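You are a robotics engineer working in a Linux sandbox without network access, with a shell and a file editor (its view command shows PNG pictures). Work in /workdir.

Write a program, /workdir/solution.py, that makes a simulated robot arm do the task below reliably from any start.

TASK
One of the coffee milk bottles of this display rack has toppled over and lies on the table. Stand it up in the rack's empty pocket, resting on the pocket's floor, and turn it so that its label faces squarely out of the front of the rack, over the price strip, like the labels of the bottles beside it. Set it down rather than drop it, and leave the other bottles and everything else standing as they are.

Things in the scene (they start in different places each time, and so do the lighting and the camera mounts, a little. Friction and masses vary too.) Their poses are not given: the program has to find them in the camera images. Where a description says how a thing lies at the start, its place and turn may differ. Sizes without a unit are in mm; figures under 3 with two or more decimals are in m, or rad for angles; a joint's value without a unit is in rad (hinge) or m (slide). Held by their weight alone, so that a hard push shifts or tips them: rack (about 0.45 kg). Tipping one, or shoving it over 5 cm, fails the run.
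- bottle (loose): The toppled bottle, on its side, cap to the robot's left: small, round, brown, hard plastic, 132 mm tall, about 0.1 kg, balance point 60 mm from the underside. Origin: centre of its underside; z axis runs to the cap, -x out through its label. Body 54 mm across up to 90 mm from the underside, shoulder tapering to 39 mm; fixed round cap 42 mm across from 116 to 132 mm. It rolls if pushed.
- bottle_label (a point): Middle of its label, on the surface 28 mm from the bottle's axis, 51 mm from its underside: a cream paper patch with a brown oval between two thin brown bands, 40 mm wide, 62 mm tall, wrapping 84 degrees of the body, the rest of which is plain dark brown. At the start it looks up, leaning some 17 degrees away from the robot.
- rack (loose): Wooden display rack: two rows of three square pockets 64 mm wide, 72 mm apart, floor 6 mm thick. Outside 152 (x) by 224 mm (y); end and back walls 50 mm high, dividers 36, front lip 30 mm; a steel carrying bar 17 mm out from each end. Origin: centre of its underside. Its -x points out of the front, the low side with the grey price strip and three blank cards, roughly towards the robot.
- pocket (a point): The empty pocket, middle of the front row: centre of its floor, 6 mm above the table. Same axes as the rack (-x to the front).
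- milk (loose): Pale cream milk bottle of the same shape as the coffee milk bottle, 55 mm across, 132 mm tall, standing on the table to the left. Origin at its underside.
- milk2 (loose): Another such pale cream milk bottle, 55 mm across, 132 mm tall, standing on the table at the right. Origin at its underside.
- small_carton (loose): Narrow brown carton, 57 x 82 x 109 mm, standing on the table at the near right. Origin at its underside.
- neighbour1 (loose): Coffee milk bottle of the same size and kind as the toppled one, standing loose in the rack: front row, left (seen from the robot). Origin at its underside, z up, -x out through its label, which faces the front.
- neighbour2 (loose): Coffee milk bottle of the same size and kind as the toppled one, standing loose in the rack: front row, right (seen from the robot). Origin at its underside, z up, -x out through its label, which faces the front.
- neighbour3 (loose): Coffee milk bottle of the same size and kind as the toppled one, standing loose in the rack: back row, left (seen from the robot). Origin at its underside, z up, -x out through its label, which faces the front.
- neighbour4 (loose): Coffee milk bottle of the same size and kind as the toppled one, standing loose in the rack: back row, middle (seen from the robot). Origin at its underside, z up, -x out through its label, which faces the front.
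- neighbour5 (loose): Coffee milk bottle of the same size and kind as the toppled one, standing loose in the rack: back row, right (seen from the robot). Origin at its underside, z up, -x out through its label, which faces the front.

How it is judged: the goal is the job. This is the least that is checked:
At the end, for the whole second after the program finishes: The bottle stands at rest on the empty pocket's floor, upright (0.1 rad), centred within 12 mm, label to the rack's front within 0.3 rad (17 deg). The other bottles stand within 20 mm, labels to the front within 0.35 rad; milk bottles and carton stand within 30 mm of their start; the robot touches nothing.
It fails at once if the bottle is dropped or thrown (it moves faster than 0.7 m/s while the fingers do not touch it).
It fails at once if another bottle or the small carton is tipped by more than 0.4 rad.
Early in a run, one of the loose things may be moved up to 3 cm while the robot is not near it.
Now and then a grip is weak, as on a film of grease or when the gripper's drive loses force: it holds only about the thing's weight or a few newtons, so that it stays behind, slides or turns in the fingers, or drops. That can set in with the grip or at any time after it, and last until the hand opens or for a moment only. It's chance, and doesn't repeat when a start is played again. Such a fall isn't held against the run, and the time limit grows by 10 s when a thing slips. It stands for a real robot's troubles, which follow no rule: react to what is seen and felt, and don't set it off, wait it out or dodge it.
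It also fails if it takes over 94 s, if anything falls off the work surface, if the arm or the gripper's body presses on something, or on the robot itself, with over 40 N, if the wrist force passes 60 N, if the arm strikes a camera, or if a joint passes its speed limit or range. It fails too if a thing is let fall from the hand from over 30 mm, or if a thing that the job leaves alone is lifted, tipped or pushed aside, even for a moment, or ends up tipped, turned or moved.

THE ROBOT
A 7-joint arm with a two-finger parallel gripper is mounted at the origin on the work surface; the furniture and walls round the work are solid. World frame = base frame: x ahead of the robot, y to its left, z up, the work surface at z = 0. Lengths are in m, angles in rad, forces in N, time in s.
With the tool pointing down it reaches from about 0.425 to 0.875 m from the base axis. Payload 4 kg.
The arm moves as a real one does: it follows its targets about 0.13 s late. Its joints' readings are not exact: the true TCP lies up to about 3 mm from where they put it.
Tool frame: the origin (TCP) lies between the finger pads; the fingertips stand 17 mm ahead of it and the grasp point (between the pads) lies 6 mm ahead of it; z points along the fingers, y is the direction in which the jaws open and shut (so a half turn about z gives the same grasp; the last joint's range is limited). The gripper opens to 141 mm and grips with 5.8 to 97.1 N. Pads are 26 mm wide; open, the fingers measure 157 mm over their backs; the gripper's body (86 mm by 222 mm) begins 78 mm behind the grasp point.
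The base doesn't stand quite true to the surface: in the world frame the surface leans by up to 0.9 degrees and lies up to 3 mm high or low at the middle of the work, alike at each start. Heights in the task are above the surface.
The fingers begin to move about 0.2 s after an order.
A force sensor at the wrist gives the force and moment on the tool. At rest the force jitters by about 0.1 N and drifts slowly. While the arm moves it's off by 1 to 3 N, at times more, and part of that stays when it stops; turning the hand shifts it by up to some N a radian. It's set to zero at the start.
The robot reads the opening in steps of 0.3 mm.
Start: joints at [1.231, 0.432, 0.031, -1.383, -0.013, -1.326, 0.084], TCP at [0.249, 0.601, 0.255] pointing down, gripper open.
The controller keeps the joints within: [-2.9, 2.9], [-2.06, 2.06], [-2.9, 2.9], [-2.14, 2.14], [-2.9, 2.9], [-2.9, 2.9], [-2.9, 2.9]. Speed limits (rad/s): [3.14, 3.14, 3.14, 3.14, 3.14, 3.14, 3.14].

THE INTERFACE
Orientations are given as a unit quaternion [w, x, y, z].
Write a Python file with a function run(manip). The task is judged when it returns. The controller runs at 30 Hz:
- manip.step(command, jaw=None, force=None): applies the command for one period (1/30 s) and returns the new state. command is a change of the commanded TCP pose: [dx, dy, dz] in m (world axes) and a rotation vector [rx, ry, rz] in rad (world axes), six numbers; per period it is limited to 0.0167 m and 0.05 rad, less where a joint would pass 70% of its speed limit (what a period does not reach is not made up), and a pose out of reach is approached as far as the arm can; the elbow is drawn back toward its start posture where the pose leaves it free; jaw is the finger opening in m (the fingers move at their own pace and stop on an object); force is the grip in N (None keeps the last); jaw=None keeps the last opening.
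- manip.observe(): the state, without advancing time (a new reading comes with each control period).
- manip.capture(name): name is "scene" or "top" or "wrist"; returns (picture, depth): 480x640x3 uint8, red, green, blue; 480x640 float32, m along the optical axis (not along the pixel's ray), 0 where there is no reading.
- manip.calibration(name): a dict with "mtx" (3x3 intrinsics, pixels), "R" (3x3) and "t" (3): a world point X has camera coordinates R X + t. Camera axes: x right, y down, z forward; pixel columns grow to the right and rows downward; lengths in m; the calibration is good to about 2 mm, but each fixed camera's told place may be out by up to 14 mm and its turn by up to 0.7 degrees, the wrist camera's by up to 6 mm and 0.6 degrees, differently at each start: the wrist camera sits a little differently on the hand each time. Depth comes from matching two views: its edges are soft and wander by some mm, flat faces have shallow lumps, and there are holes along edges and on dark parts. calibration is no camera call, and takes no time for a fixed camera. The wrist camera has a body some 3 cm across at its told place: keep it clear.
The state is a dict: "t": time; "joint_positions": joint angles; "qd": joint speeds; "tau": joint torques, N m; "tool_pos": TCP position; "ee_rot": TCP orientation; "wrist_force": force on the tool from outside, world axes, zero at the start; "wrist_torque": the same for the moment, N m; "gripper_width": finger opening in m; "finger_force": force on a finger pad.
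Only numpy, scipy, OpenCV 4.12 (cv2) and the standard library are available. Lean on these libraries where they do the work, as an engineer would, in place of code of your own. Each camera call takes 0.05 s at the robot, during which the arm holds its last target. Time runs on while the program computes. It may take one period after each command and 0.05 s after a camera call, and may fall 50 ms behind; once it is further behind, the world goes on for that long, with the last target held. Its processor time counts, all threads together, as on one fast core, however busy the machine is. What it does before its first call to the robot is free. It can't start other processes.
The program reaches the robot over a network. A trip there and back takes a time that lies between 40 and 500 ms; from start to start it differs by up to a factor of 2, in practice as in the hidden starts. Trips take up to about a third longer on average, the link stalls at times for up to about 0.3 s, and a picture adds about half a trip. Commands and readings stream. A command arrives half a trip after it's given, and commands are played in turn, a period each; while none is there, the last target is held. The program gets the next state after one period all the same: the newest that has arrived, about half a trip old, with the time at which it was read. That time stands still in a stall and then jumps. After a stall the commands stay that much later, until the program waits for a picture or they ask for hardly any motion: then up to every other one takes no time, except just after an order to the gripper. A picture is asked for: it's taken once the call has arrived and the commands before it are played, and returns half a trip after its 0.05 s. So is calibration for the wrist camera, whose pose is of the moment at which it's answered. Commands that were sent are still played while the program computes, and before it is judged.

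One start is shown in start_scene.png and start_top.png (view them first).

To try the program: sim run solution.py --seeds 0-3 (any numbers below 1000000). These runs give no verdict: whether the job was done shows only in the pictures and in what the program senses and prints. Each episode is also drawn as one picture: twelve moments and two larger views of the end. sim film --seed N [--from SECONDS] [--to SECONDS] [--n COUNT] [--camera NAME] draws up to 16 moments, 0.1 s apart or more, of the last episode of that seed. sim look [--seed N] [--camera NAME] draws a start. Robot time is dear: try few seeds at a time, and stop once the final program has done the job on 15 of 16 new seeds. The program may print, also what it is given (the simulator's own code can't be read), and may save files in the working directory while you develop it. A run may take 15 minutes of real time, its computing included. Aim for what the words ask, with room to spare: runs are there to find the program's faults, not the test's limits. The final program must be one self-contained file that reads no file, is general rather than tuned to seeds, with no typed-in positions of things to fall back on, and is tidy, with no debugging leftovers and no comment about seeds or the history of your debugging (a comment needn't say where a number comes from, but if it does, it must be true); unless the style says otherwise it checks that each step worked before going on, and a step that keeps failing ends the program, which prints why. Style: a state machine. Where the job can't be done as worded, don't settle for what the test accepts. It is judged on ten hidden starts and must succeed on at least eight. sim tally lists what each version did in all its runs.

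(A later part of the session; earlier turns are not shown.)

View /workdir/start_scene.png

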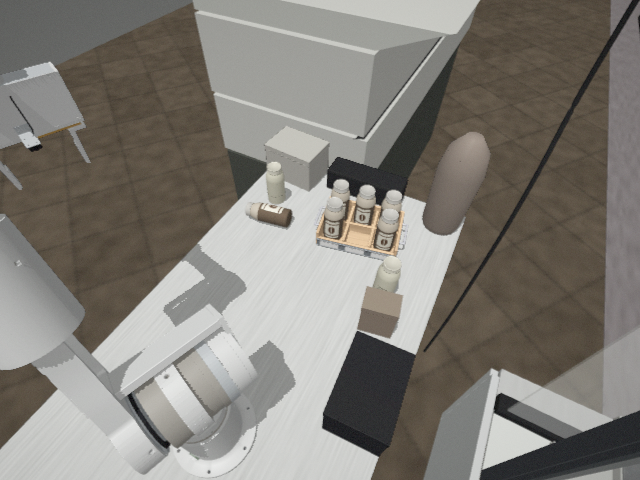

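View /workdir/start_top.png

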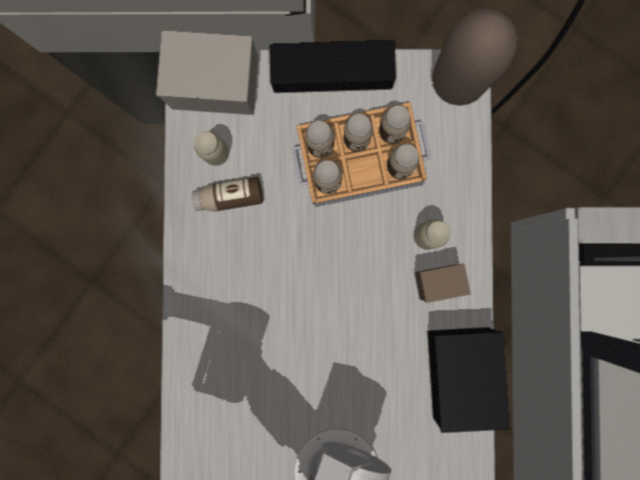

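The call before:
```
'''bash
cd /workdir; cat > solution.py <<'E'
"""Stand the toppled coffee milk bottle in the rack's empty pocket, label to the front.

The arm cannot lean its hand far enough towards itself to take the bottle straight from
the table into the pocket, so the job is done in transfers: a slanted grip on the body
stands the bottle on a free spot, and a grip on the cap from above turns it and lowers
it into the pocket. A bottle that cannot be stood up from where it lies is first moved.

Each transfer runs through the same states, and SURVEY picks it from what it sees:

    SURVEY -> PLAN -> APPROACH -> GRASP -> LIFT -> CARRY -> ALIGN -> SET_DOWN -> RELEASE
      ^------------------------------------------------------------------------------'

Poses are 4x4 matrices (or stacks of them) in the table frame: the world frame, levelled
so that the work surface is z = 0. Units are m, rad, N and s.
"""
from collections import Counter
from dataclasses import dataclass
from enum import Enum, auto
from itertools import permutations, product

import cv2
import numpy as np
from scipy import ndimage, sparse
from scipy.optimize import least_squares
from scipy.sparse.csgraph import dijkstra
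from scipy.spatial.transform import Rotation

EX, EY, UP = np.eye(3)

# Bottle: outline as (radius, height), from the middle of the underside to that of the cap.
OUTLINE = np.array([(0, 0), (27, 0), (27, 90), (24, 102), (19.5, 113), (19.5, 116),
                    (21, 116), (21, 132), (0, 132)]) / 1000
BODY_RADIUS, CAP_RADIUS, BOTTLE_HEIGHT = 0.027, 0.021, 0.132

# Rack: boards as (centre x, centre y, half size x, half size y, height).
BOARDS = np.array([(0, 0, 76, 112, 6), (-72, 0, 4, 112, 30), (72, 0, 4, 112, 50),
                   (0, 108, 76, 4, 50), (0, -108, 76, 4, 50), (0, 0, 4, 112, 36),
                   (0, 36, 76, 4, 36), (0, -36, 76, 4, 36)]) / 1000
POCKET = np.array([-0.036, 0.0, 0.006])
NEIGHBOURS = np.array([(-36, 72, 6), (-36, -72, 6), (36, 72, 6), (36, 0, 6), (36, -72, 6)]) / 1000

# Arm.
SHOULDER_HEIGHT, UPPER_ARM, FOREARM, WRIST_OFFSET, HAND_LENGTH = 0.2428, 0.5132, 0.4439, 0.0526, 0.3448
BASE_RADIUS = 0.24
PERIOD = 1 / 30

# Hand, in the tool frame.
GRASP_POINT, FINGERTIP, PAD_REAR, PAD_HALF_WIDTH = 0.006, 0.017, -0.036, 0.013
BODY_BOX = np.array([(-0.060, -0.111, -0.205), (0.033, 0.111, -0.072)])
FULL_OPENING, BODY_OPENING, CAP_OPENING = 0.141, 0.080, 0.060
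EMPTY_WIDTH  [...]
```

            self.step_to(tool)
            if np.linalg.norm(self.force - rest) > BUMP_FORCE:
                self._back_off()
                raise StepFailed("the hand bumped into something")
            if self.holding and self.width < EMPTY_WIDTH:
                raise StepFailed("the bottle slipped out of the fingers")

    def move(self, tool, **pace):
        self.follow(line(self.goal, tool), **pace)

    def _back_off(self):
        """Take the target back to where the arm was when the force was read."""
        count = 2 + int(max(distance_between(self.goal, self.tool) / 0.012,
                            angle_between(self.goal, self.tool) / 0.04))
        for tool in line(self.goal, self.tool, count)[1:]:
            self.step_to(tool)
        self.catch_up()

    def touch_down(self, gap):
        """Lower the bottle by about the gap, the last part slowly; tell whether it met something."""
        rest = self.force[2]
        start = self.goal
        depth = 0.0
        while depth < gap + 0.006:
            left = gap - 0.002 - depth
            depth += PERIOD * np.clip(min(3 * left, 0.004 + 8 * depth), 0.005, 0.03)
            self.step_to(shifted(start, -depth * UP))
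            if self.force[2] - rest > TOUCH_FORCE:
                self._back_off()
                return True
            if self.width < EMPTY_WIDTH:
                raise StepFailed("the bottle slipped out of the fingers")
        return False

    def close(self):
        self.jaws(0.0)
        self.wait(0.3)
        widths = []
        for _ in range(75):
            self.wait(PERIOD)
            widths.append(self.width)
            pressing = self.state["finger_force"] > 0.7 * GRIP_FORCE
            if self.width < EMPTY_WIDTH or (pressing and len(widths) > 4 and np.ptp(widths[-5:]) < 0.0005):
                break
        self.holding = self.width > EMPTY_WIDTH

    def open(self, opening):
        self.holding = False
        self.jaws(opening)
        for _ in range(75):
            self.wait(PERIOD)
            if abs(self.width - opening) < 0.004:
                return
        raise StepFailed("the jaws did not open")

    def look(self, name="wrist"):
        if name != "wrist":
            optics, camera = self._told_camera(name)
            return View(*self.manip.capture(name), optics, np.linalg.inv(self.table) @ camera)
        self.wait(0.3)
        picture, depth = self.manip.capture(name)
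        self.state = self.manip.observe()
        self.target = self._world_tool()
        return View(picture, depth, self.optics, self.tool @ self.mount, self.tool, self.width)


# -------------------------------------------------------------------------- perception

class View:
    """One picture, and its depth as points. Smeared edges and the robot are left out."""

    def __init__(self, picture, depth, optics, camera, tool=None, opening=None):
        self.grey = cv2.cvtColor(picture, cv2.COLOR_RGB2GRAY)
        self.depth, self.optics, self.camera = depth, optics, camera
        self.stride = 1 if tool is None else 2
        filled = cv2.medianBlur(depth, 3)
        jump = cv2.morphologyEx(filled, cv2.MORPH_GRADIENT, np.ones((3, 3), np.uint8))
        good = (depth > 0) & (jump < 8 * depth / optics[0, 0]) & (np.abs(depth - filled) < 0.01)
        rows, columns = np.multiply(np.nonzero(good[::self.stride, ::self.stride]), self.stride)
        rays = np.c_[columns, rows, np.ones(len(rows))] @ np.linalg.inv(optics).T
        points = transform(camera, rays * depth[rows, columns, None])
        keep = (points[:, 2] > -0.06) & (np.hypot(points[:, 0], points[:, 1]) > BASE_RADIUS)
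        points = points[keep]
        if tool is not None:
            local = transform(np.linalg.inv(tool), points)
            on_hand = local[:, 2] < BODY_BOX[1, 2] + 0.005
            for low, high in finger_boxes(opening):
                on_hand |= np.all((local > low - (0.007, 0.003, 0.007)) & (local < high + (0.007, 0.003, 0.007)), axis=1)
            points = points[~on_hand]
        self.points = points

    def project(self, points):
        """Pixel columns, pixel rows, and whether each point is in plain sight."""
        local = transform(np.linalg.inv(self.camera), points)
        u, v = (local @ self.optics.T)[:, :2].T / np.maximum(local[:, 2], 1e-3)
        seen = ndimage.map_coordinates(self.depth, [v, u], order=0, cval=-1)
        return u, v, (seen == 0) | (seen > local[:, 2] - 0.015)

    def table_plane(self):
        """The unit normal of the work surface, and a point in the middle of it."""
        points = self.points[np.abs(self.points[:, 2]) < 0.04][::7]
        if len(points) < 200:
            raise StepFailed("the table is not in view")
        basis = np.c_[points[:, :2], np.ones(len(points))]
        plane = np.array([0, 0, np.median(points[:, 2])])
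        for band in (0.012, 0.006, 0.004, 0.003):
            near = np.abs(basis @ plane - points[:, 2]) < band
            plane = np.linalg.lstsq(basis[near], points[near, 2], rcond=None)[0]
        return unit(np.r_[-plane[:2], 1]), points[near].mean(axis=0)

    def move(self, correction):
        self.camera, self.points = correction @ self.camera, transform(correction, self.points)
        return self

    def levelled(self):
        """Correct the camera's pose so that the table it sees is z = 0."""
        normal, middle = self.table_plane()
        rotation, eye = swing(normal, UP), self.camera[:3, 3]
        correction = pose(rotation, eye - rotation @ eye)
        return self.move(shifted(correction, -transform(correction, middle[None])[0, 2] * UP))

    def floor_near(self, place):
        """Height at which this picture shows the table round a place."""
        flat = self.points[np.abs(self.points[:, 2]) < 0.008]
        if len(flat) < 300:
            return 0.0
        nearest = np.argsort(np.linalg.norm(flat[:, :2] - place[:2], axis=1))[:3000]
        return np.median(flat[nearest, 2])


def mount_error(view, tool, opening):
    """By how much the wrist camera sees the finger pads off their true place in the tool frame."""
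    rows, columns = np.nonzero((view.depth > 0) & (view.depth < 0.25))
    rays = np.c_[columns, rows, np.ones(len(rows))] @ np.linalg.inv(view.optics).T
    x, y, z = transform(np.linalg.inv(tool) @ view.camera, rays * view.depth[rows, columns, None]).T
    finger = (np.abs(np.abs(y) - opening / 2) < 0.015) & (np.abs(x) < 0.022) & (z > -0.06) & (z < 0.005)
    x, y, z = x[finger], y[finger], z[finger]
    face = (z > -0.025) & (np.abs(x) < 0.005)
    left, right = np.median(y[face & (y > 0)]), np.median(y[face & (y < 0)])
    behind_face = np.abs(y - (left + right) / 2) - (left - right) / 2
    dx = np.median(x[(behind_face > 0.002) & (behind_face < 0.007) & (z > -0.025)]) - PAD_HALF_WIDTH
    rear = (behind_face > 0.0008) & (behind_face < 0.0022) & (np.abs(x - dx) < 0.008) & (z < -0.02)
    error = np.array([dx, (left + right) / 2, np.median(z[rear]) - PAD_REAR])
    if not np.linalg.norm(error) < 0.012:
        raise StepFailed("the wrist camera does not see the finger pads where they should be")
    return error


def thinned(points, count):
    return points[np.linspace(0, len(points) - 1, min(count, len(points))).astype(int)]


def clusters(points, cell=0.004):
    """Groups of points that are connected, seen from above."""
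    if len(points) == 0:
        return []
    cells = ((points[:, :2] - points[:, :2].min(axis=0)) / cell).astype(int) + 1
    grid = np.zeros(cells.max(axis=0) + 2, bool)
    grid[tuple(cells.T)] = True
    labels, count = ndimage.label(ndimage.binary_dilation(grid))
    labels = labels[tuple(cells.T)]
    return [points[labels == label] for label in range(1, count + 1)]


def find_caps(view):
    """Places (x, y) of the standing bottles, from their round tops."""
    tops = view.points[np.abs(view.points[:, 2] - BOTTLE_HEIGHT - 0.005) < 0.013]
    caps = []
    for group in clusters(tops):
        if len(group) > 40:
            flat = group[group[:, 2] > np.percentile(group[:, 2], 70) - 0.004, :2]
            spread = np.sqrt(np.abs(np.linalg.eigvalsh(np.cov(flat.T))))
            if np.all(np.abs(2 * spread / CAP_RADIUS - 0.92) < 0.25):
                caps.append(flat.mean(axis=0))
    return np.reshape(caps, (-1, 2))


def rack_from_caps(caps, guess=None):
    """The rack's pose that explains the most caps, near the guess if there is one."""
    best, best_score = None, 2.0
    for (a, b), (c, d) in product(permutations(caps, 2), permutations(NEIGHBOURS[:, :2], 2)):
        if abs(np.linalg.norm(b - a) - np.linalg.norm(d - c)) > 0.012:
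            continue
        yaw = wrap(np.arctan2(*(b - a)[::-1]) - np.arctan2(*(d - c)[::-1]))
        if abs(yaw) > np.pi / 2:
            continue
        rotation = turn(UP, yaw)
        rack = pose(rotation, np.r_[(a + b - rotation[:2, :2] @ (c + d)) / 2, 0])
        if guess is not None and (distance_between(rack, guess) > 0.06 or angle_between(rack, guess) > 0.4):
            continue
        misses = np.linalg.norm(transform(rack, NEIGHBOURS)[:, None, :2] - caps, axis=2).min(axis=1)
        score = np.clip(1 - (misses / 0.015) ** 2, 0, 1).sum()
        if score > best_score:
            best, best_score = rack, score
    return best


def board_distance(local):
    """Signed distance of points in the rack's frame from its boards."""
    centres = np.c_[BOARDS[:, :2], BOARDS[:, 4] / 2]
    halves = np.c_[BOARDS[:, 2:4], BOARDS[:, 4] / 2]
    excess = np.abs(local[:, None] - centres) - halves
    return (np.linalg.norm(np.maximum(excess, 0), axis=2) + np.minimum(excess.max(axis=2), 0)).min(axis=1)


def fit_rack(view, guess):
    """The rack's pose from its walls and dividers, or None if too little of them fits."""
    local = transform(np.linalg.inv(guess), view.points)
    local = local[np.all(np.abs(local - (0, 0, 0.034)) < (0.086, 0.120, 0.021), axis=1)]
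    bottles = np.vstack([NEIGHBOURS, POCKET])[:, :2]
    local = thinned(local[np.linalg.norm(local[:, None, :2] - bottles, axis=2).min(axis=1) > 0.030], 700)
    if len(local) < 150:
        return None

    def offset(p):
        return pose(turn(UP, p[3]), p[:3])

    fit = least_squares(lambda p: board_distance(transform(np.linalg.inv(offset(p)), local)), np.zeros(4),
                        x_scale=(1, 1, 1, 10), loss="cauchy", f_scale=0.001, xtol=1e-3, max_nfev=25)
    return guess @ offset(fit.x) if np.mean(np.abs(fit.fun) < 0.002) > 0.7 else None


def bottle_distance(local):
    """Distance of points in the bottle's frame from its surface."""
    flat = np.c_[np.hypot(local[:, 0], local[:, 1]), local[:, 2]][:, None] - OUTLINE[:-1]
    edges = np.diff(OUTLINE, axis=0)
    along = np.clip(np.sum(flat * edges, axis=2) / np.sum(edges ** 2, axis=1), 0, 1)
    gaps = np.linalg.norm(flat - along[..., None] * edges, axis=2).min(axis=1)
    inside = (flat[:, 0, 0] < np.interp(local[:, 2], *OUTLINE[1:-1, ::-1].T, left=0, right=0))
    return np.where(inside, -gaps, gaps)


def fit_bottle(points, guess, firmness=0.0):
    """The pose near the guess that fits the points, and the share of them that it explains.

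    The turn about the axis stays that of the guess; firmness holds the axis to the guess's.
    """
    local = thinned(transform(np.linalg.inv(guess), points), 500)
    middle = local.mean(axis=0)

    def offset(p):
        rotation = Rotation.from_rotvec([p[3], p[4], 0]).as_matrix()
        return pose(rotation, middle + p[:3] - rotation @ middle)

    def residuals(p):
        return np.r_[bottle_distance(transform(np.linalg.inv(offset(p)), local)), np.repeat(firmness * p[3:], 50)]

    fit = least_squares(residuals, np.zeros(5), x_scale=(1, 1, 1, 20, 20), loss="soft_l1",
                        f_scale=0.001, xtol=1e-3, max_nfev=25)
    return guess @ offset(fit.x), np.mean(np.abs(fit.fun[:len(local)]) < 0.0025)


def loose_points(view, rack, others):
    """Points that belong neither to the table, nor to the rack, nor to the other bottles."""
    points = view.points[(view.points[:, 2] > 0.014) & (view.points[:, 2] < 0.33)]
    local = transform(np.linalg.inv(rack), points)
    on_rack = np.all(np.abs(local) < (0.088, 0.142, 0.058), axis=1)
    on_rack &= np.linalg.norm(local[:, :2] - POCKET[:2], axis=1) > 0.028
    on_rack &= (np.abs(local[:, 1]) < 0.12) | (np.abs(local[:, 0]) < 0.06)
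    points = points[~on_rack]
    return points[np.linalg.norm(points[:, None, :2] - others, axis=2).min(axis=1) > 0.036]


def bottle_in(group):
    """The bottle's pose and the quality of the fit, if the group of points could be the bottle."""
    if len(group) < 60 or np.ptp(group, axis=0).max() > 0.16:
        return None, 0.0
    middle = group.mean(axis=0)
    long_axis = np.linalg.eigh(np.cov(group.T))[1][:, -1]
    guesses = [pointed(pose(position=middle - (0.016 + BOTTLE_HEIGHT / 2) * UP), sign * long_axis) for sign in (1, -1)]
    top = np.percentile(group[:, 2], 95)
    if top > 0.1:
        guesses.append(pose(position=group[group[:, 2] > top - 0.01].mean(axis=0) - BOTTLE_HEIGHT * UP))
    fits = [fit_bottle(thinned(group, 250), guess) for guess in guesses]
    errors = [np.minimum(np.abs(bottle_distance(transform(np.linalg.inv(b), group))), 0.005).mean() for b, _ in fits]
    bottle, share = fits[np.argmin(errors)]
    along = (group - bottle[:3, 3]) @ bottle[:3, 2]
    enough = np.ptp(along) > (0.02 if is_standing(bottle) else 0.10)
    supported = -0.012 < lowest_point(bottle) < 0.06
    return (bottle, share) if enough and supported and share > 0.7 else (None, 0.0)


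def find_bottle(view, rack, others):
    """Search a whole picture for the one bottle that is not among the others."""
    found = [bottle_in(group) for group in clusters(loose_points(view, rack, others))]
    found = [(bottle, share) for bottle, share in found if bottle is not None
             and np.linalg.norm(others - centre_of(bottle)[:2], axis=1).min() > 0.045]
    return max(found, key=lambda fit: fit[1])[0] if found else None


def track_bottle(points, guesses, firmness=0.0):
    """The bottle's pose near one of the guesses, tried in turn, or None."""
    for guess in guesses:
        bottle, share = guess, 0.0
        for band in (0.030, 0.012):
            near = points[np.linalg.norm(points - centre_of(bottle), axis=1) < 0.11]
            near = near[bottle_distance(transform(np.linalg.inv(bottle), near)) < band]
            if len(near) < 80:
                break
            bottle, share = fit_bottle(near, bottle, firmness)
        else:
            if share > 0.85:
                return bottle
    return None


def read_label(view, bottle):
    """The bottle's pose turned so that -x runs out through the label, and whether that was seen.

    The side of the bottle is unrolled and compared with the label's pattern at every turn.
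    """
    step = np.radians(2)
    angle, height = np.meshgrid(np.arange(-np.pi, np.pi, step), np.arange(0.008, 0.087, 0.002))
    across, along = np.abs(angle) * BODY_RADIUS, np.abs(height - 0.051)
    oval = (np.hypot(across / 0.009, along / 0.013) < 1) & (across > 0.001)
    pattern = (np.abs(angle) < np.radians(42)) & (along < 0.031) & (np.abs(along - 0.022) > 0.0015) & ~oval
    pattern = ndimage.gaussian_filter(pattern.astype(float), (1, 1.5))

    normals = np.stack([-np.cos(angle), -np.sin(angle), 0 * angle], axis=-1).reshape(-1, 3)
    points = transform(bottle, BODY_RADIUS * normals + height.reshape(-1, 1) * UP)
    u, v, visible = view.project(points)
    sight = view.camera[:3, 3] - points
    facing = np.sum(normals @ bottle[:3, :3].T * sight, axis=1) / np.linalg.norm(sight, axis=1)
    weight = (visible * np.clip(facing - 0.25, 0, 0.3)).reshape(angle.shape)
    if np.count_nonzero(weight) < 400:
        return bottle, False
    weight /= weight.sum()
    shade = np.log(ndimage.map_coordinates(view.grey.astype(float), [v, u], order=1) + 5).reshape(angle.shape)
    shade -= np.sum(weight * shade)
    turned = np.stack([np.roll(pattern, k, axis=1) for k in range(angle.shape[1])])
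    cream = np.tensordot(turned, weight)
    variance = np.tensordot(turned ** 2, weight) - cream ** 2
    covariance = np.tensordot(turned, weight * shade)
    match = covariance / np.sqrt((variance + 0.005) * np.sum(weight * shade ** 2) + 1e-9)
    best = np.argmax(match)
    if match[best] < 0.6 or covariance[best] < 0.5 * variance[best]:
        if cream[0] > 0.1:      # the label is not where it was expected: take it to be on the far side
            hidden = np.angle(-np.sum(weight * np.exp(1j * angle)))
            return bottle @ pose(turn(UP, hidden)), False
        return bottle, False
    return bottle @ pose(turn(UP, best * step)), True


def with_label_of(bottle, earlier):
    """The bottle turned about its axis to carry its label as an earlier pose did."""
    return pose(swing(earlier[:3, 2], bottle[:3, 2]) @ earlier[:3, :3], bottle[:3, 3])


# ---------------------------------------------------------------------------- planning

class Map:
    """What stands on and round the table, as solid columns on a grid."""

    CELL, LAYER, ORIGIN, SHAPE = 0.004, 0.005, np.array([-0.1, -0.55]), (300, 330)

    def __init__(self, table_points, obstacle_points, standing):
        outline = cv2.convexHull(np.c_[self._cells(table_points)[::-1]].astype(np.int32))
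        table = cv2.fillConvexPoly(np.zeros(self.SHAPE, np.uint8), outline, 1)
        self.inset = self._distances(table)
        self.heights = np.zeros(self.SHAPE, np.float32)
        np.maximum.at(self.heights, self._cells(obstacle_points), obstacle_points[:, 2])
        self.heights[self.heights < 0.014] = 0
        for centre, radius, height in [(np.zeros(2), 0.17, 0.4)] + [(xy, BODY_RADIUS, 0.136) for xy in standing]:
            row, column = self._cells(centre)
            disc = cv2.circle(np.zeros(self.SHAPE, np.float32), (int(column), int(row)), round(radius / self.CELL), height, -1)
            self.heights = np.maximum(self.heights, disc)
        self.layers = {}

    def _cells(self, points):
        cells = np.rint((points[..., :2] - self.ORIGIN) / self.CELL).astype(int)
        return tuple(np.clip(cells[..., k], 0, self.SHAPE[k] - 1) for k in range(2))

    def _distances(self, free):
        return cv2.distanceTransform(free.astype(np.uint8), cv2.DIST_L2, 5) * self.CELL

    def room(self, points):
        """Level distance from each point to the nearest thing that reaches up to it."""
        cells = self._cells(points)
        levels = np.clip(points[..., 2] / self.LAYER, 0, 80).astype(int)
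        levels = np.where(levels > 32, levels // 8 * 8, levels)
        out = np.empty(levels.shape)
        for level in np.flatnonzero(np.bincount(levels.ravel())):
            if level not in self.layers:
                self.layers[level] = self._distances(self.heights <= level * self.LAYER)
            chosen = levels == level
            out[chosen] = self.layers[level][cells[0][chosen], cells[1][chosen]]
        return out

    def edge_distance(self, points):
        return self.inset[self._cells(points)]

    def clearance(self, frames, balls, headroom=0.008):
        """For each pose, the least gap between a shape and the things; negative if it is in the table."""
        points = transform(frames, balls[:, :3])
        points[..., 2] -= balls[:, 3]
        gaps = self.room(points - headroom * UP) - balls[:, 3]
        return np.where(points[..., 2].min(axis=-1) < 0.005, -1.0, gaps.min(axis=-1))


BOTTLE_BALLS = np.array([(0, 0, z, BODY_RADIUS) for z in np.linspace(BODY_RADIUS, 0.105, 4)]
                        + [(0.019 * x, 0.019 * y, z, 0.008) for x, y in ((1, 0), (0, 1), (-1, 0), (0, -1))
                           for z in (0.008, 0.124)])


@dataclass
class Transfer:
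    grip: np.ndarray        # the tool in the bottle's frame
    way: np.ndarray         # the bottle's poses, from lifted to above its new place
    opening: float          # of the jaws, before and after
    width: float            # of the jaws on the bottle
    to_pocket: bool = False


class Planner:
    """Searches for grips and ways that the arm can reach and that keep clear of the map."""

    def __init__(self, world, camera):
        self.world = world
        self.hands = {opening: hand_shape(opening, camera) for opening in (FULL_OPENING, BODY_OPENING, CAP_OPENING)}

    def hand_room(self, tools, opening, **options):
        return self.world.clearance(tools, self.hands[opening], **options)

    def hand_fits(self, tool, opening, slack=0.0):
        return reachable(tool[None], slack)[0] and self.hand_room(tool[None], opening)[0] > MARGIN - slack / 15

    def transit(self, start, end, opening):
        """A free way for the empty hand: up as far as needed, across in joint space, and down."""
        for height in (0.0, 0.2, 0.26, 0.32, SURVEY_HEIGHT):
            ends = np.array([shifted(tool, max(0.0, height - tool[2, 3]) * UP) for tool in (start, end)])
            across = tools_for(np.linspace(*joints_for(ends), 30))
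            rise = np.linspace(*ends[:, 2, 3], 30) - across[:, 2, 3]
            across = shifted(across, rise[:, None] * UP)
            if self.hand_room(across, opening, headroom=0.025).min() > 0.025 and reachable(across[1:], 0.08).all():
                break
        return np.concatenate([line(start, ends[0]), across[1:-1], line(ends[1], end)])

    def lookout(self, grasp, opening):
        """A pose drawn back from the grasp, clear of things even if they have shifted a little."""
        back = shifted(grasp, -(0.07 if opening == CAP_OPENING else 0.12) * grasp[:3, 2])
        for rise in (0.02, 0.04, 0.06, 0.08):
            tool = shifted(back, rise * UP)
            if self.hand_room(tool[None], opening, headroom=0.025)[0] > 0.045:
                break
        return tool

    def approach(self, start, grasp, opening):
        """The way from the lookout into the grasp: straight if that is free, else ending downwards."""
        straight = line(start, grasp)
        if self.hand_room(straight, opening).min() > 2 * MARGIN:
            return straight
        above = shifted(grasp, (start[2, 3] - grasp[2, 3]) * UP)
        return np.concatenate([line(start, above), line(above, grasp)])

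    @staticmethod
    def body_grip(bottle, height, slant, side):
        """Jaws across a lying bottle, the hand slanted towards its cap; side picks the camera's side."""
        axis = bottle[:3, 2]
        top = unit(UP - axis * axis[2])
        z = -np.cos(slant) * top - np.sin(slant) * axis
        x = side * (np.sin(slant) * top - np.cos(slant) * axis)
        tool = pose(np.c_[x, np.cross(z, x), z], bottle[:3, 3] + height * axis - GRASP_POINT * z)
        return np.linalg.inv(bottle) @ tool

    def free_spots(self):
        """Places well inside the table at which the hand can take a standing bottle from above."""
        x, y = np.meshgrid(np.arange(0.2, 0.7, 0.03), np.arange(-0.4, 0.4, 0.03))
        spots = np.c_[x.ravel(), y.ravel(), np.zeros(x.size)]
        radius = np.linalg.norm(spots, axis=1)
        return spots[(radius > 0.44) & (radius < 0.66) & (self.world.edge_distance(spots) > 0.09)
                     & (self.world.room(spots) > BODY_RADIUS + 0.035)]

    def _spot_costs(self, spots, bottle, rack):
        front = transform(rack, np.array([[-0.15, 0, 0]]))[0]
        return (0.5 * np.linalg.norm(spots - centre_of(bottle), axis=1) + 0.3 * np.linalg.norm(spots - front, axis=1)
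                - np.minimum(self.world.room(spots), 0.14) - 1.5 * np.minimum(self.world.edge_distance(spots), 0.18))

    def _body_transfer(self, bottle, grips, targets, costs):
        """The first grip with a free way to one of the targets, the cheaper targets first."""
        lifted = shifted(bottle, TABLE_LIFT * UP)
        for grip in (self.body_grip(bottle, *spec) for spec in grips):
            if not self.hand_fits(bottle @ grip, BODY_OPENING):
                continue
            order = np.argsort(costs + 0.03 * angle_between(targets, bottle))
            order = order[reachable(targets[order] @ grip)][:80]
            room = self.hand_room(targets[order] @ grip, BODY_OPENING, headroom=0.02 + TABLE_LIFT)
            for target in targets[order[room > 0.03][:8]]:
                for way in self._table_ways(lifted, target):
                    tools = way @ grip
                    room = self.hand_room(tools, BODY_OPENING)
                    wanted = np.minimum(0.025, room[0] - 0.004 + 0.2 * distance_between(tools, tools[0]))
                    bottle_room = self.world.clearance(way, BOTTLE_BALLS)
                    if np.all(room > wanted) and bottle_room.min() > min(0.02, bottle_room[0] - 0.004) and followable(tools):
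                        return Transfer(grip, way, BODY_OPENING, 2 * BODY_RADIUS)
        return None

    @staticmethod
    def _table_ways(start, end):
        """Ways for the bottle low over the table: turning as it travels, or drawing clear first."""
        middle = pose(position=BOTTLE_HEIGHT / 2 * UP)
        first, last = start @ middle, end @ middle
        travel = (last[:3, 3] - first[:3, 3]) * (1, 1, 0)
        inwards = -0.08 * unit(first[:3, 3] * (1, 1, 0))
        for ahead in (np.zeros(3), travel, inwards):
            via = shifted(first, ahead)
            way = np.concatenate([line(first, via, 8), line(via, last, 20)[1:]]) @ np.linalg.inv(middle)
            yield at_height(way, np.linspace(lowest_point(start), TABLE_LIFT, len(way)))

    def stand_up(self, bottle, rack):
        spots = self.free_spots()
        yaws = turn(UP, np.arange(0, 2 * np.pi, np.pi / 8))
        targets = pose(yaws[None], spots[:, None] + TABLE_LIFT * UP).reshape(-1, 4, 4)
        grips = [(height, np.radians(slant), side) for side in (1, -1) for height, slant in
                 ((0.068, 40), (0.068, 30), (0.072, 50), (0.060, 20), (0.082, 50), (0.082, 58), (0.052, 15))]
        return self._body_transfer(bottle, grips, targets, np.repeat(self._spot_costs(spots, bottle, rack), len(yaws)))

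    def lay_in_the_open(self, bottle, rack):
        """Move a lying bottle to an open spot, cap to the robot's left, where it can be stood up."""
        spots = self.free_spots()
        flat = pointed(bottle, unit(bottle[:3, 2] * (1, 1, 0)))
        headings = np.radians([60, 90, 120, 30, 0, -30, -60])
        rotations = turn(UP, headings - np.arctan2(flat[1, 2], flat[0, 2])) @ flat[:3, :3]
        targets = pose(rotations[None], spots[:, None] - rotations[:, :, 2] * BOTTLE_HEIGHT / 2).reshape(-1, 4, 4)
        targets = at_height(targets, TABLE_LIFT)
        costs = self._spot_costs(spots, bottle, rack) - 2 * np.minimum(self.world.room(spots + 0.06 * UP), 0.17)
        costs = (costs[:, None] + 0.1 * np.abs(headings - np.pi / 2)).ravel()
        grips = [(height, np.radians(slant), side) for height in (0.060, 0.045, 0.080, 0.030)
                 for slant in (0, -20, 20, -35, 35, -48, 50) for side in (1, -1)]
        return self._body_transfer(bottle, grips, targets, costs)

    def _route(self, start, end, lift):
        """A level route (x, y) for the upright bottle that keeps as clear of things as it can."""
        cell = 0.006
        low = np.floor((np.minimum(start, end) - 0.18 - end) / cell)
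        high = np.ceil((np.maximum(start, end) + 0.18 - end) / cell)
        grid = np.stack(np.meshgrid(*map(np.arange, low, high), indexing="ij"), axis=-1)
        index = np.arange(grid[..., 0].size).reshape(grid.shape[:2])
        places = end + cell * grid.reshape(-1, 2)
        gap = self.world.room(np.c_[places, np.full(len(places), lift - 0.002)]) - BODY_RADIUS
        toll = 1 + 30 * np.clip(1 - gap / 0.04, 0, 1) ** 2 + 300 * np.clip(0.41 - np.linalg.norm(places, axis=1), 0, 1)
        links = [(index[:-1], index[1:], 1), (index[:, :-1], index[:, 1:], 1),
                 (index[:-1, :-1], index[1:, 1:], 2 ** 0.5), (index[:-1, 1:], index[1:, :-1], 2 ** 0.5)]
        a, b, length = (np.concatenate(part) for part in
                        zip(*[(a.ravel(), b.ravel(), np.full(a.size, length)) for a, b, length in links]))
        free = np.minimum(gap[a], gap[b]) > 0.007
        graph = sparse.csr_matrix(((length * (toll[a] + toll[b]))[free], (a[free], b[free])), (index.size,) * 2)
        node, last = (np.argmin(np.linalg.norm(places - place, axis=1)) for place in (start, end))
        onward = dijkstra(graph, directed=False, indices=last, return_predecessors=True)[1]
        route = [start]
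        while node != last:
            node = onward[node]
            if node < 0:
                return None
            route.append(places[node])
        return ndimage.gaussian_filter1d(np.array([start] * 4 + route + [end] * 4), 1.5, axis=0, mode="nearest")

    def into_pocket(self, bottle, rack, tool):
        """Take the standing bottle by its cap, and turn its label to the front on the way."""
        pocket = pocket_of(rack)
        at_home = distance_between(bottle, pocket) < 0.02
        for lift in RACK_LIFTS:
            route = np.array([bottle[:2, 3], pocket[:2, 3]]) if at_home else self._route(bottle[:2, 3], pocket[:2, 3], lift)
            if route is None:
                continue
            share = np.linspace(0, 1, 60)
            places = np.c_[np.array([np.interp(share, np.linspace(0, 1, len(route)), c) for c in route.T]).T,
                           np.full(len(share), lift)]
            upright = pointed(bottle, UP)
            lifted = shifted(bottle, (lift - bottle[2, 3]) * UP)
            grips = pose(turn(UP, np.arange(0, 2 * np.pi, np.pi / 12)) @ turn(EX, np.pi), (CAP_GRIP_HEIGHT + GRASP_POINT) * UP)
            spin_now = joints_for(tool[None])[0, 6]
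            first, last = joints_for(bottle @ grips)[:, 6], joints_for(pocket @ grips)[:, 6]
            costs = 0.5 * np.abs(first - spin_now) + np.abs(last - first) + 0.3 * np.maximum(first ** 2, last ** 2)
            for k in np.argsort(costs):
                spin = wrap(yaw_of(pocket) - yaw_of(upright) + last[k] - first[k]) - (last[k] - first[k])
                way = pose(turn(UP, spin * np.minimum(share / 0.85, 1)) @ upright[:3, :3], places)
                way = np.concatenate([line(lifted, way[0], 4), way])
                if (self.hand_fits(bottle @ grips[k], CAP_OPENING, slack=0.06) and followable(way @ grips[k])
                        and self.hand_room(way @ grips[k], CAP_OPENING).min() > MARGIN / 2):
                    return Transfer(grips[k], way, CAP_OPENING, 2 * CAP_RADIUS, to_pocket=True)
        return None


# ----------------------------------------------------------------------- state machine

class State(Enum):
    OVERVIEW = auto()
    SURVEY = auto()
    PLAN = auto()
    APPROACH = auto()
    GRASP = auto()
    LIFT = auto()
    CARRY = auto()
    ALIGN = auto()
    SET_DOWN = auto()
    RELEASE = auto()
    RECOVER = auto()
    DONE = auto()


class Job:
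    """One method per state. It returns the next state, or raises StepFailed, which leads to RECOVER."""

    def __init__(self, manip):
        self.robot = Robot(manip)
        self.home = self.robot.tool
        self.overhead = None    # the first view from above, for what the wrist camera cannot see
        self.table_points = None
        self.obstacles = None
        self.planner = None
        self.rack = None
        self.others = None      # places (x, y) of the bottles that are to stay where they are
        self.bottle = None      # its pose when last seen out of the hand
        self.held = None        # its pose in the tool frame
        self.gap = None         # between the held bottle and what it is to rest on
        self.transfer = None
        self.transfers = 0

    def run(self):
        state, failures = State.OVERVIEW, Counter()
        while state is not State.DONE:
            try:
                state = getattr(self, state.name.lower())()
            except StepFailed as problem:
                failures[state] += 1
                self.report(f"{state.name} failed: {problem}")
                if failures[state] >= MAX_FAILURES or self.transfers > MAX_TRANSFERS:
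                    self.report(f"Giving up, as {state.name} keeps failing: {problem}")
                    return
                state = State.OVERVIEW if self.planner is None else State.RECOVER
        self.report("Done: the bottle stands in the pocket with its label to the front.")

    def report(self, text):
        print(f"[{self.robot.state['t']:5.1f} s] {text}")

    # ---- what is known about the scene

    def update_rack_and_others(self, view):
        """Follow the rack and the standing bottles, any of which may have been moved a little."""
        caps = find_caps(view)
        guess = rack_from_caps(caps, self.rack)
        rack = fit_rack(view, self.rack if guess is None else guess)
        if rack is not None and (guess is not None or distance_between(rack, self.rack) < 0.008):
            self.rack = rack
        elif guess is not None:
            self.rack = guess
        self.others[:len(NEIGHBOURS)] = transform(self.rack, NEIGHBOURS)[:, :2]
        for other in self.others[len(NEIGHBOURS):]:
            misses = np.linalg.norm(caps - other, axis=1)
            if len(caps) and misses.min() < 0.045:
                other[:] = caps[np.argmin(misses)]

    def update_map(self, view):
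        """Add what the view shows, and forget what it shows to be gone."""
        unseen = ~view.project(self.obstacles)[2]
        points = np.vstack([self.obstacles[unseen], view.points[view.points[:, 2] > 0.014]])
        near = np.flatnonzero(np.linalg.norm(points - centre_of(self.bottle), axis=1) < 0.1)
        on_bottle = near[bottle_distance(transform(np.linalg.inv(self.bottle), points[near])) < 0.012]
        self.obstacles = np.delete(points, on_bottle, axis=0)
        self.planner = Planner(Map(self.table_points, self.obstacles, self.others), self.robot.mount[:3, 3])

    def adopt(self, bottle, view):
        self.bottle, seen = read_label(view, with_label_of(bottle, self.bottle))
        return seen

    def find_with_fixed_cameras(self):
        for name in ("top", "scene"):
            view = self.robot.look(name).levelled()
            rack = rack_from_caps(find_caps(view), self.rack)
            if rack is None:
                rack = self.rack
            view.move(pose(position=(self.rack[:3, 3] - rack[:3, 3]) * (1, 1, 0)))
            bottle = find_bottle(view, self.rack, self.others)
            if bottle is not None:
                return bottle
        return None

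    def survey_pose(self):
        """Hand high and pointing down, the bottle between the fingers and the rack in view."""
        place = centre_of(self.bottle)[:2]
        place = place + np.clip(self.rack[:2, 3] - (0.03, 0) - place, -0.11, 0.11)
        place *= max(1.0, 0.42 / np.linalg.norm(place))
        return pose(turn(EX, np.pi), np.r_[place, SURVEY_HEIGHT])

    def look_from_above(self):
        self.robot.jaws(FULL_OPENING)
        self.robot.follow(self.planner.transit(self.robot.goal, self.survey_pose(), FULL_OPENING))
        view = self.robot.look()
        self.update_rack_and_others(view)
        return view, find_bottle(view, self.rack, self.others)

    def look_at_held(self):
        """Measure how the bottle sits in the hand; return the view and how far it has shifted and turned."""
        view = self.robot.look()
        if self.robot.width < EMPTY_WIDTH:
            raise StepFailed("the bottle slipped out of the fingers")
        tool = self.robot.tool
        points = loose_points(view, self.rack, self.others)
        pivot = pose(position=GRASP_POINT * UP)
        guesses = [tool @ pivot @ pose(turn(EY, angle)) @ np.linalg.inv(pivot) @ self.held
                   for angle in (0, 0.5, -0.5, 1.0, -1.0, 1.5, -1.5)]
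        bottle = track_bottle(points, guesses, firmness=0.01 if self.transfer.to_pocket else 0.0)
        if bottle is None:
            raise StepFailed("the bottle cannot be made out in the hand")
        shift = np.linalg.norm(centre_of(bottle) - centre_of(guesses[0]))
        turned = angle_between(with_label_of(bottle, guesses[0]), guesses[0])
        self.bottle = guesses[0]
        self.adopt(bottle, view)
        self.held = np.linalg.inv(tool) @ self.bottle
        return view, shift, turned

    # ---- states

    def overview(self):
        """Find the table, the rack and the bottles from above, and calibrate the wrist camera."""
        robot = self.robot
        top = robot.look("top")
        top_normal = top.table_plane()[0]
        caps = find_caps(top.levelled())
        self.rack = rack_from_caps(caps)
        if self.rack is None:
            raise StepFailed("the rack is not to be seen")
        neighbours = transform(self.rack, NEIGHBOURS)[:, :2]
        apart = np.linalg.norm(caps[:, None] - neighbours, axis=2).min(axis=1) > 0.03
        self.others = np.vstack([neighbours, caps[apart]])
        self.bottle = find_bottle(top, self.rack, self.others)
        if self.bottle is None:
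            raise StepFailed("the toppled bottle is not to be seen")

        robot.follow(tools_for(np.linspace(*joints_for(np.array([robot.goal, self.survey_pose()])), 30)))
        view = robot.look()
        correction = pose(position=-mount_error(view, robot.tool, robot.width))
        robot.mount = correction @ robot.mount
        view.move(robot.tool @ correction @ np.linalg.inv(robot.tool))
        normal, middle = view.table_plane()
        rotation = swing(UP, unit(3 * normal + top_normal))
        table = pose(rotation, middle - rotation @ (middle * (1, 1, 0)))
        robot.table = robot.table @ table
        view.move(np.linalg.inv(table))

        pairs = (find_caps(view)[:, None] - self.others).reshape(-1, 2)
        pairs = pairs[np.linalg.norm(pairs, axis=1) < 0.035]
        offset = np.r_[np.median(pairs, axis=0) if len(pairs) else (0, 0), 0]
        top.move(pose(position=offset))
        self.rack, self.others = shifted(self.rack, offset), self.others + offset[:2]
        self.bottle = shifted(self.bottle, offset)
        self.table_points = max(clusters(top.points[np.abs(top.points[:, 2]) < 0.005]), key=len)
        self.obstacles = top.points[top.points[:, 2] > 0.014]
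        self.update_rack_and_others(view)
        bottle = find_bottle(view, self.rack, self.others)
        if bottle is not None:
            self.adopt(bottle, view)
        self.update_map(view)
        return State.SURVEY if bottle is None else State.PLAN

    def survey(self):
        """Find the bottle, wherever it is now, and see whether the job is done."""
        view, bottle = self.look_from_above()
        if bottle is None:
            bottle = self.find_with_fixed_cameras()
            if bottle is None:
                self.robot.follow(self.planner.transit(self.robot.goal, self.home, FULL_OPENING))
                bottle = self.find_with_fixed_cameras()
            if bottle is not None:
                self.bottle = with_label_of(bottle, self.bottle)
                view, bottle = self.look_from_above()
        if bottle is None:
            raise StepFailed("the bottle is not to be seen")
        self.adopt(bottle, view)
        pocket = pocket_of(self.rack)
        if is_standing(bottle) and distance_between(bottle, pocket) < 0.015:
            scene = self.robot.look("scene").levelled()
            rack = rack_from_caps(find_caps(scene), self.rack)
            offset = np.zeros(3) if rack is None else (rack[:3, 3] - self.rack[:3, 3]) * (1, 1, 0)
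            there = track_bottle(loose_points(scene, shifted(self.rack, offset), self.others + offset[:2]),
                                 [shifted(pointed(self.bottle, UP), offset)], firmness=0.1)
            if there is not None:
                self.bottle = with_label_of(bottle, read_label(scene, there)[0])
            off = wrap(yaw_of(self.bottle) - yaw_of(pocket))
            self.report(f"In the pocket: {1000 * distance_between(bottle, pocket):.1f} mm off centre, "
                        f"tilt {np.degrees(tilt_of(bottle)):.1f} deg, label {np.degrees(off):.1f} deg off")
            if abs(off) < LABEL_TOLERANCE and tilt_of(bottle) < TILT_TOLERANCE and abs(bottle[2, 3] - pocket[2, 3]) < 0.005:
                return State.DONE
        self.update_map(view)
        return State.PLAN

    def plan(self):
        """Choose the next transfer."""
        if self.transfers >= MAX_TRANSFERS:
            self.transfers += 1
            raise StepFailed(f"the bottle is not in its place after {MAX_TRANSFERS} transfers")
        if is_standing(self.bottle):
            aim, self.transfer = "put it in the pocket", self.planner.into_pocket(self.bottle, self.rack, self.robot.goal)
        else:
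            aim, self.transfer = "stand it up", self.planner.stand_up(self.bottle, self.rack)
            if self.transfer is None:
                aim, self.transfer = "lay it in the open", self.planner.lay_in_the_open(self.bottle, self.rack)
        if self.transfer is None:
            raise StepFailed(f"there is no free way to {aim}")
        self.report(f"Bottle at {np.round(centre_of(self.bottle), 3)}: going to {aim}")
        return State.APPROACH

    def approach(self):
        """Look at the bottle from close by, and check that the plan still holds."""
        robot, transfer = self.robot, self.transfer
        lookout = self.planner.lookout(self.bottle @ transfer.grip, transfer.opening)
        robot.jaws(transfer.opening)
        robot.follow(self.planner.transit(robot.goal, lookout, transfer.opening))
        view = robot.look()
        self.update_rack_and_others(view)
        planned = self.bottle
        bottle = track_bottle(loose_points(view, self.rack, self.others), [planned], firmness=0.01 * transfer.to_pocket)
        if bottle is None:
            raise StepFailed("the bottle is no longer where it was")
        bottle = with_label_of(bottle, planned)
        if transfer.to_pocket and tilt_of(bottle) < TILT_TOLERANCE:
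            upright = pose(pointed(bottle, UP)[:3, :3], bottle[:3, 3] + BOTTLE_HEIGHT * (bottle[:3, 2] - UP))
            bottle = upright
        grasp = bottle @ transfer.grip
        self.adopt(bottle, view)
        self.update_map(view)
        if distance_between(bottle, planned) > 0.012 or not self.planner.hand_fits(grasp, transfer.opening, slack=0.08):
            self.report("Things have shifted")
            self.transfers += 0.5
            return State.PLAN
        transfer.way = transfer.way @ np.linalg.inv(bottle) @ self.bottle
        transfer.grip = np.linalg.inv(self.bottle) @ grasp
        return State.GRASP

    def grasp(self):
        robot, transfer = self.robot, self.transfer
        self.transfers += 1
        robot.follow(self.planner.approach(robot.goal, self.bottle @ transfer.grip, transfer.opening), speed=0.14, ramp=0.5)
        robot.close()
        self.held = np.linalg.inv(robot.tool) @ self.bottle
        if abs(robot.width - transfer.width) > 0.005:
            robot.open(transfer.opening)
            raise StepFailed(f"the jaws closed to {1000 * robot.width:.0f} mm")
        if robot.state["finger_force"] < 0.5 * GRIP_FORCE:
            robot.open(transfer.opening)
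            raise StepFailed("the grip has too little force")
        return State.LIFT

    def lift(self):
        """Raise the bottle a little and see that it comes along."""
        robot = self.robot
        start = robot.goal
        robot.move(shifted(start, TABLE_LIFT * UP), speed=0.06)
        _, shift, turned = self.look_at_held()
        if shift > 0.007 or turned > 0.12:
            raise StepFailed(f"the bottle slid {1000 * shift:.0f} mm and turned {np.degrees(turned):.0f} deg in the fingers")
        return State.CARRY

    def carry(self):
        way = self.transfer.way @ np.linalg.inv(self.held)
        self.robot.follow(way, speed=0.15 if self.transfer.to_pocket else 0.2, spin=1.1)
        return State.ALIGN

    def resting_pose(self, floor):
        """The nearest pose on the table, upright if it can be, in which the hand can leave the bottle."""
        axes = [UP, unit(self.bottle[:3, 2] * (1, 1, 0) + 1e-6 * EX)]
        if tilt_of(self.bottle) > 1.1:
            axes.reverse()
        for axis in axes:
            rest = at_height(pointed(self.bottle, axis), floor)
            if self.planner.hand_fits(rest @ np.linalg.inv(self.held), self.transfer.opening, slack=0.08):
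                return rest
        raise StepFailed("the bottle has turned in the fingers so that it cannot be set down")

    def align(self):
        """Bring the bottle, as it really sits in the hand, squarely over its place."""
        for _ in range(4):
            view, _, _ = self.look_at_held()
            pocket = pocket_of(self.rack)
            if self.transfer.to_pocket and np.linalg.norm((self.bottle - pocket)[:2, 3]) < 0.04:
                rack = fit_rack(view, self.rack)
                if rack is None or distance_between(rack, self.rack) > 0.012:
                    raise StepFailed("the rack cannot be made out under the bottle")
                self.rack = rack
                rest = pocket_of(rack)
                rest = pose(turn(UP, wrap(yaw_of(rest))), rest[:3, 3])
            else:
                rest = self.resting_pose(view.floor_near(centre_of(self.bottle)))
            self.gap = lowest_point(self.bottle) - lowest_point(rest)
            turned = angle_between(rest, self.bottle)
            hover = shifted(rest, max(self.gap, TABLE_LIFT if turned > TILT_TOLERANCE else 0.0) * UP)
            moved = distance_between(hover, self.bottle)
            way = line(self.bottle, hover)
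            way = at_height(way, np.linspace(lowest_point(self.bottle), lowest_point(hover), len(way)))
            self.robot.follow(way @ np.linalg.inv(self.held), speed=0.05, spin=0.6, ramp=0.25)
            if turned < TILT_TOLERANCE and moved < 0.006:
                return State.SET_DOWN
        raise StepFailed("the bottle keeps shifting in the fingers")

    def set_down(self):
        robot = self.robot
        start = robot.goal
        touched = robot.touch_down(self.gap)
        short = self.gap - (start[2, 3] - robot.goal[2, 3])
        if not touched or short > 0.005:
            view, _, _ = self.look_at_held()
            floor = pocket_of(self.rack)[2, 3] if self.transfer.to_pocket else view.floor_near(centre_of(self.bottle))
            if lowest_point(self.bottle) > floor + 0.005:
                robot.move(start, speed=0.06)
                raise StepFailed("the bottle did not come to rest on its place")
        self.bottle = robot.tool @ self.held
        return State.RELEASE

    def release(self):
        self.robot.open(self.transfer.opening)
        self.withdraw()
        return State.SURVEY

    def withdraw(self):
        """Straight up, until the fingers are above the bottles."""
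        goal = self.robot.goal
        self.robot.move(shifted(goal, max(0.0, 0.19 - goal[2, 3]) * UP), speed=0.2, ramp=0.3)

    def recover(self):
        """Set down whatever is still held; otherwise get clear and look again."""
        robot = self.robot
        if robot.holding and robot.width > EMPTY_WIDTH:
            return State.ALIGN
        if robot.holding:
            self.bottle = robot.tool @ self.held
            robot.holding = False
        self.withdraw()
        return State.SURVEY


def run(manip):
    Job(manip).run()
E
cat > t1.py <<'E'
import pickle,glob,time,numpy as np,cv2
from solution import *
np.set_printoptions(precision=4,suppress=True,linewidth=170)
log,shots=pickle.load(open('data/probe.pkl','rb'))
def tp(s):return pose(Rotation.from_quat(s['ee_rot'],scalar_first=True).as_matrix(),s['tool_pos'])
for d in shots:
    T=tp(d['s'])[None];q=joints_for(T);print(q[0],d['s']['joint_positions'],abs(tools_for(q)-T).max())
class M:
    def __init__(s,d):s.d=d;s.k='w0'
    def observe(s):return s.d[s.k][3]
    def calibration(s,n):return s.d[s.k if n=='wrist' else n][2]
    def capture(s,n):return s.d[s.k if n=='wrist' else n][:2]
    def step(s,c,**k):s.k='w1';return s.observe()
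O=[]
for f in sorted(glob.glob('data/p2_*')):
    _,d=pickle.load(open(f,'rb'));j=Job(M(d));t=time.process_time()
    try:print(j.overview(),time.process_time()-t)
    except StepFailed as e:print(e);continue
    print(' table',j.robot.table[:3,2:].T.ravel(),'rack',j.rack[:3,3],yaw_of(j.rack),len(j.others),'bottle',j.bottle[:3,3],j.bottle[:3,2],'label',-j.bottle[:3,0])
    v=j.robot.look();c=find_caps(v);print(' capdev',np.array([x for x in (transform(np.linalg.inv(j.rack),np.c_[c,0*c[:,0]])[:,None]-NEIGHBOURS)[...,:2].reshape(-1,2) if np.linalg.norm(x)<.02]).ravel()*1e3)
    t=time.process_time();j.plan();print(' plan',time.process_time()-t,j.transfer.grip[:3,3],j.transfer.way[-1][:3,3],joints_for((j.transfer.way@j.transfer.grip)[[0,-1]]).round(2).ravel())
    O.append(cv2.resize(cv2.applyColorMap(np.clip(j.planner.world.heights*1500+(j.planner.world.inset>0)*20,0,255).astype(np.uint8)[::-1,::-1],cv2.COLORMAP_TURBO),None,fx=2,fy=2))
cv2.imwrite('m.png',np.vstack([np.hstack(O[:3]),np.hstack(O[3:])]))
E
OMP_NUM_THREADS=1 OPENBLAS_NUM_THREADS=1 python3 t1.py
```

```text
[ 1.258   0.4425  0.     -1.3778  0.0049 -1.3238  0.0808] [ 1.2277  0.4374  0.0342 -1.3833 -0.01   -1.3235  0.0851] 1.9104878790088264e-09
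[ 0.4756  0.2021  0.     -1.5894 -0.     -1.3505  0.1702] [ 0.6355  0.2407 -0.2091 -1.5538  0.0507 -1.3528  0.1159] 4.942233289284559e-10
[ 0.0024  0.2387  0.     -1.5895 -0.     -1.3132  0.0461] [ 0.1524  0.2768 -0.2019 -1.5542  0.0566 -1.3161 -0.0125] 4.655231755634759e-10
[ 0.1323 -0.0826  0.     -2.0156 -0.106  -0.6918  0.2429] [ 0.2692 -0.0635 -0.1397 -1.9962 -0.1162 -0.6916  0.2442] 8.964377046227767e-07
[ 0.791   0.4408  0.     -1.7493 -0.6726 -1.7836  0.9887] [ 0.8017  0.4456 -0.0255 -1.745  -0.6734 -1.773   0.9759] 8.539865765655463e-07
[ 0.8162  0.528   0.     -1.7586 -0.7383 -1.8672  2.6144] [ 1.0706  0.6222 -0.3763 -1.7    -0.6449 -1.7439  2.4739] 1.7115996157612834e-06
[ 0.8165  0.5283  0.     -1.759  -0.7388 -1.8674 -0.3523] [ 0.8681  0.5439 -0.0824 -1.7459 -0.728  -1.838  -0.384 ] 1.7212240006614365e-06
the toppled bottle is not to be seen
the toppled bottle is not to be seen
the toppled bottle is not to be seen
the toppled bottle is not to be seen
State.SURVEY 0.362496409
 table [-0.0101  0.003   0.9999  0.     -0.     -0.0035] rack [ 0.5615 -0.0848 -0.0004] -0.2579632957994176 7 bottle [0.4046 0.2113 0.0269] [-0.1449  0.9893 -0.0162] label [-0.9788 -0.1457 -0.1439]
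 capdev [ 3.6149  2.1686  1.9668  0.2165  1.8451  3.7672  2.7818  3.6563 -0.0274  2.0702]
Traceback (most recent call last):
  File "/workdir/t1.py", line 21, in <module>
    t=time.process_time();j.plan();print(' plan',time.process_time()-t,j.transfer.grip[:3,3],j.transfer.way[-1][:3,3],joints_for((j.transfer.way@j.transfer.grip)[[0,-1]]).round(2).ravel())
                          ~~~~~~^^
  File "/workdir/solution.py", line 1090, in plan
    raise StepFailed(f"there is no free way to {aim}")
solution.StepFailed: there is no free way to lay it in the open
```

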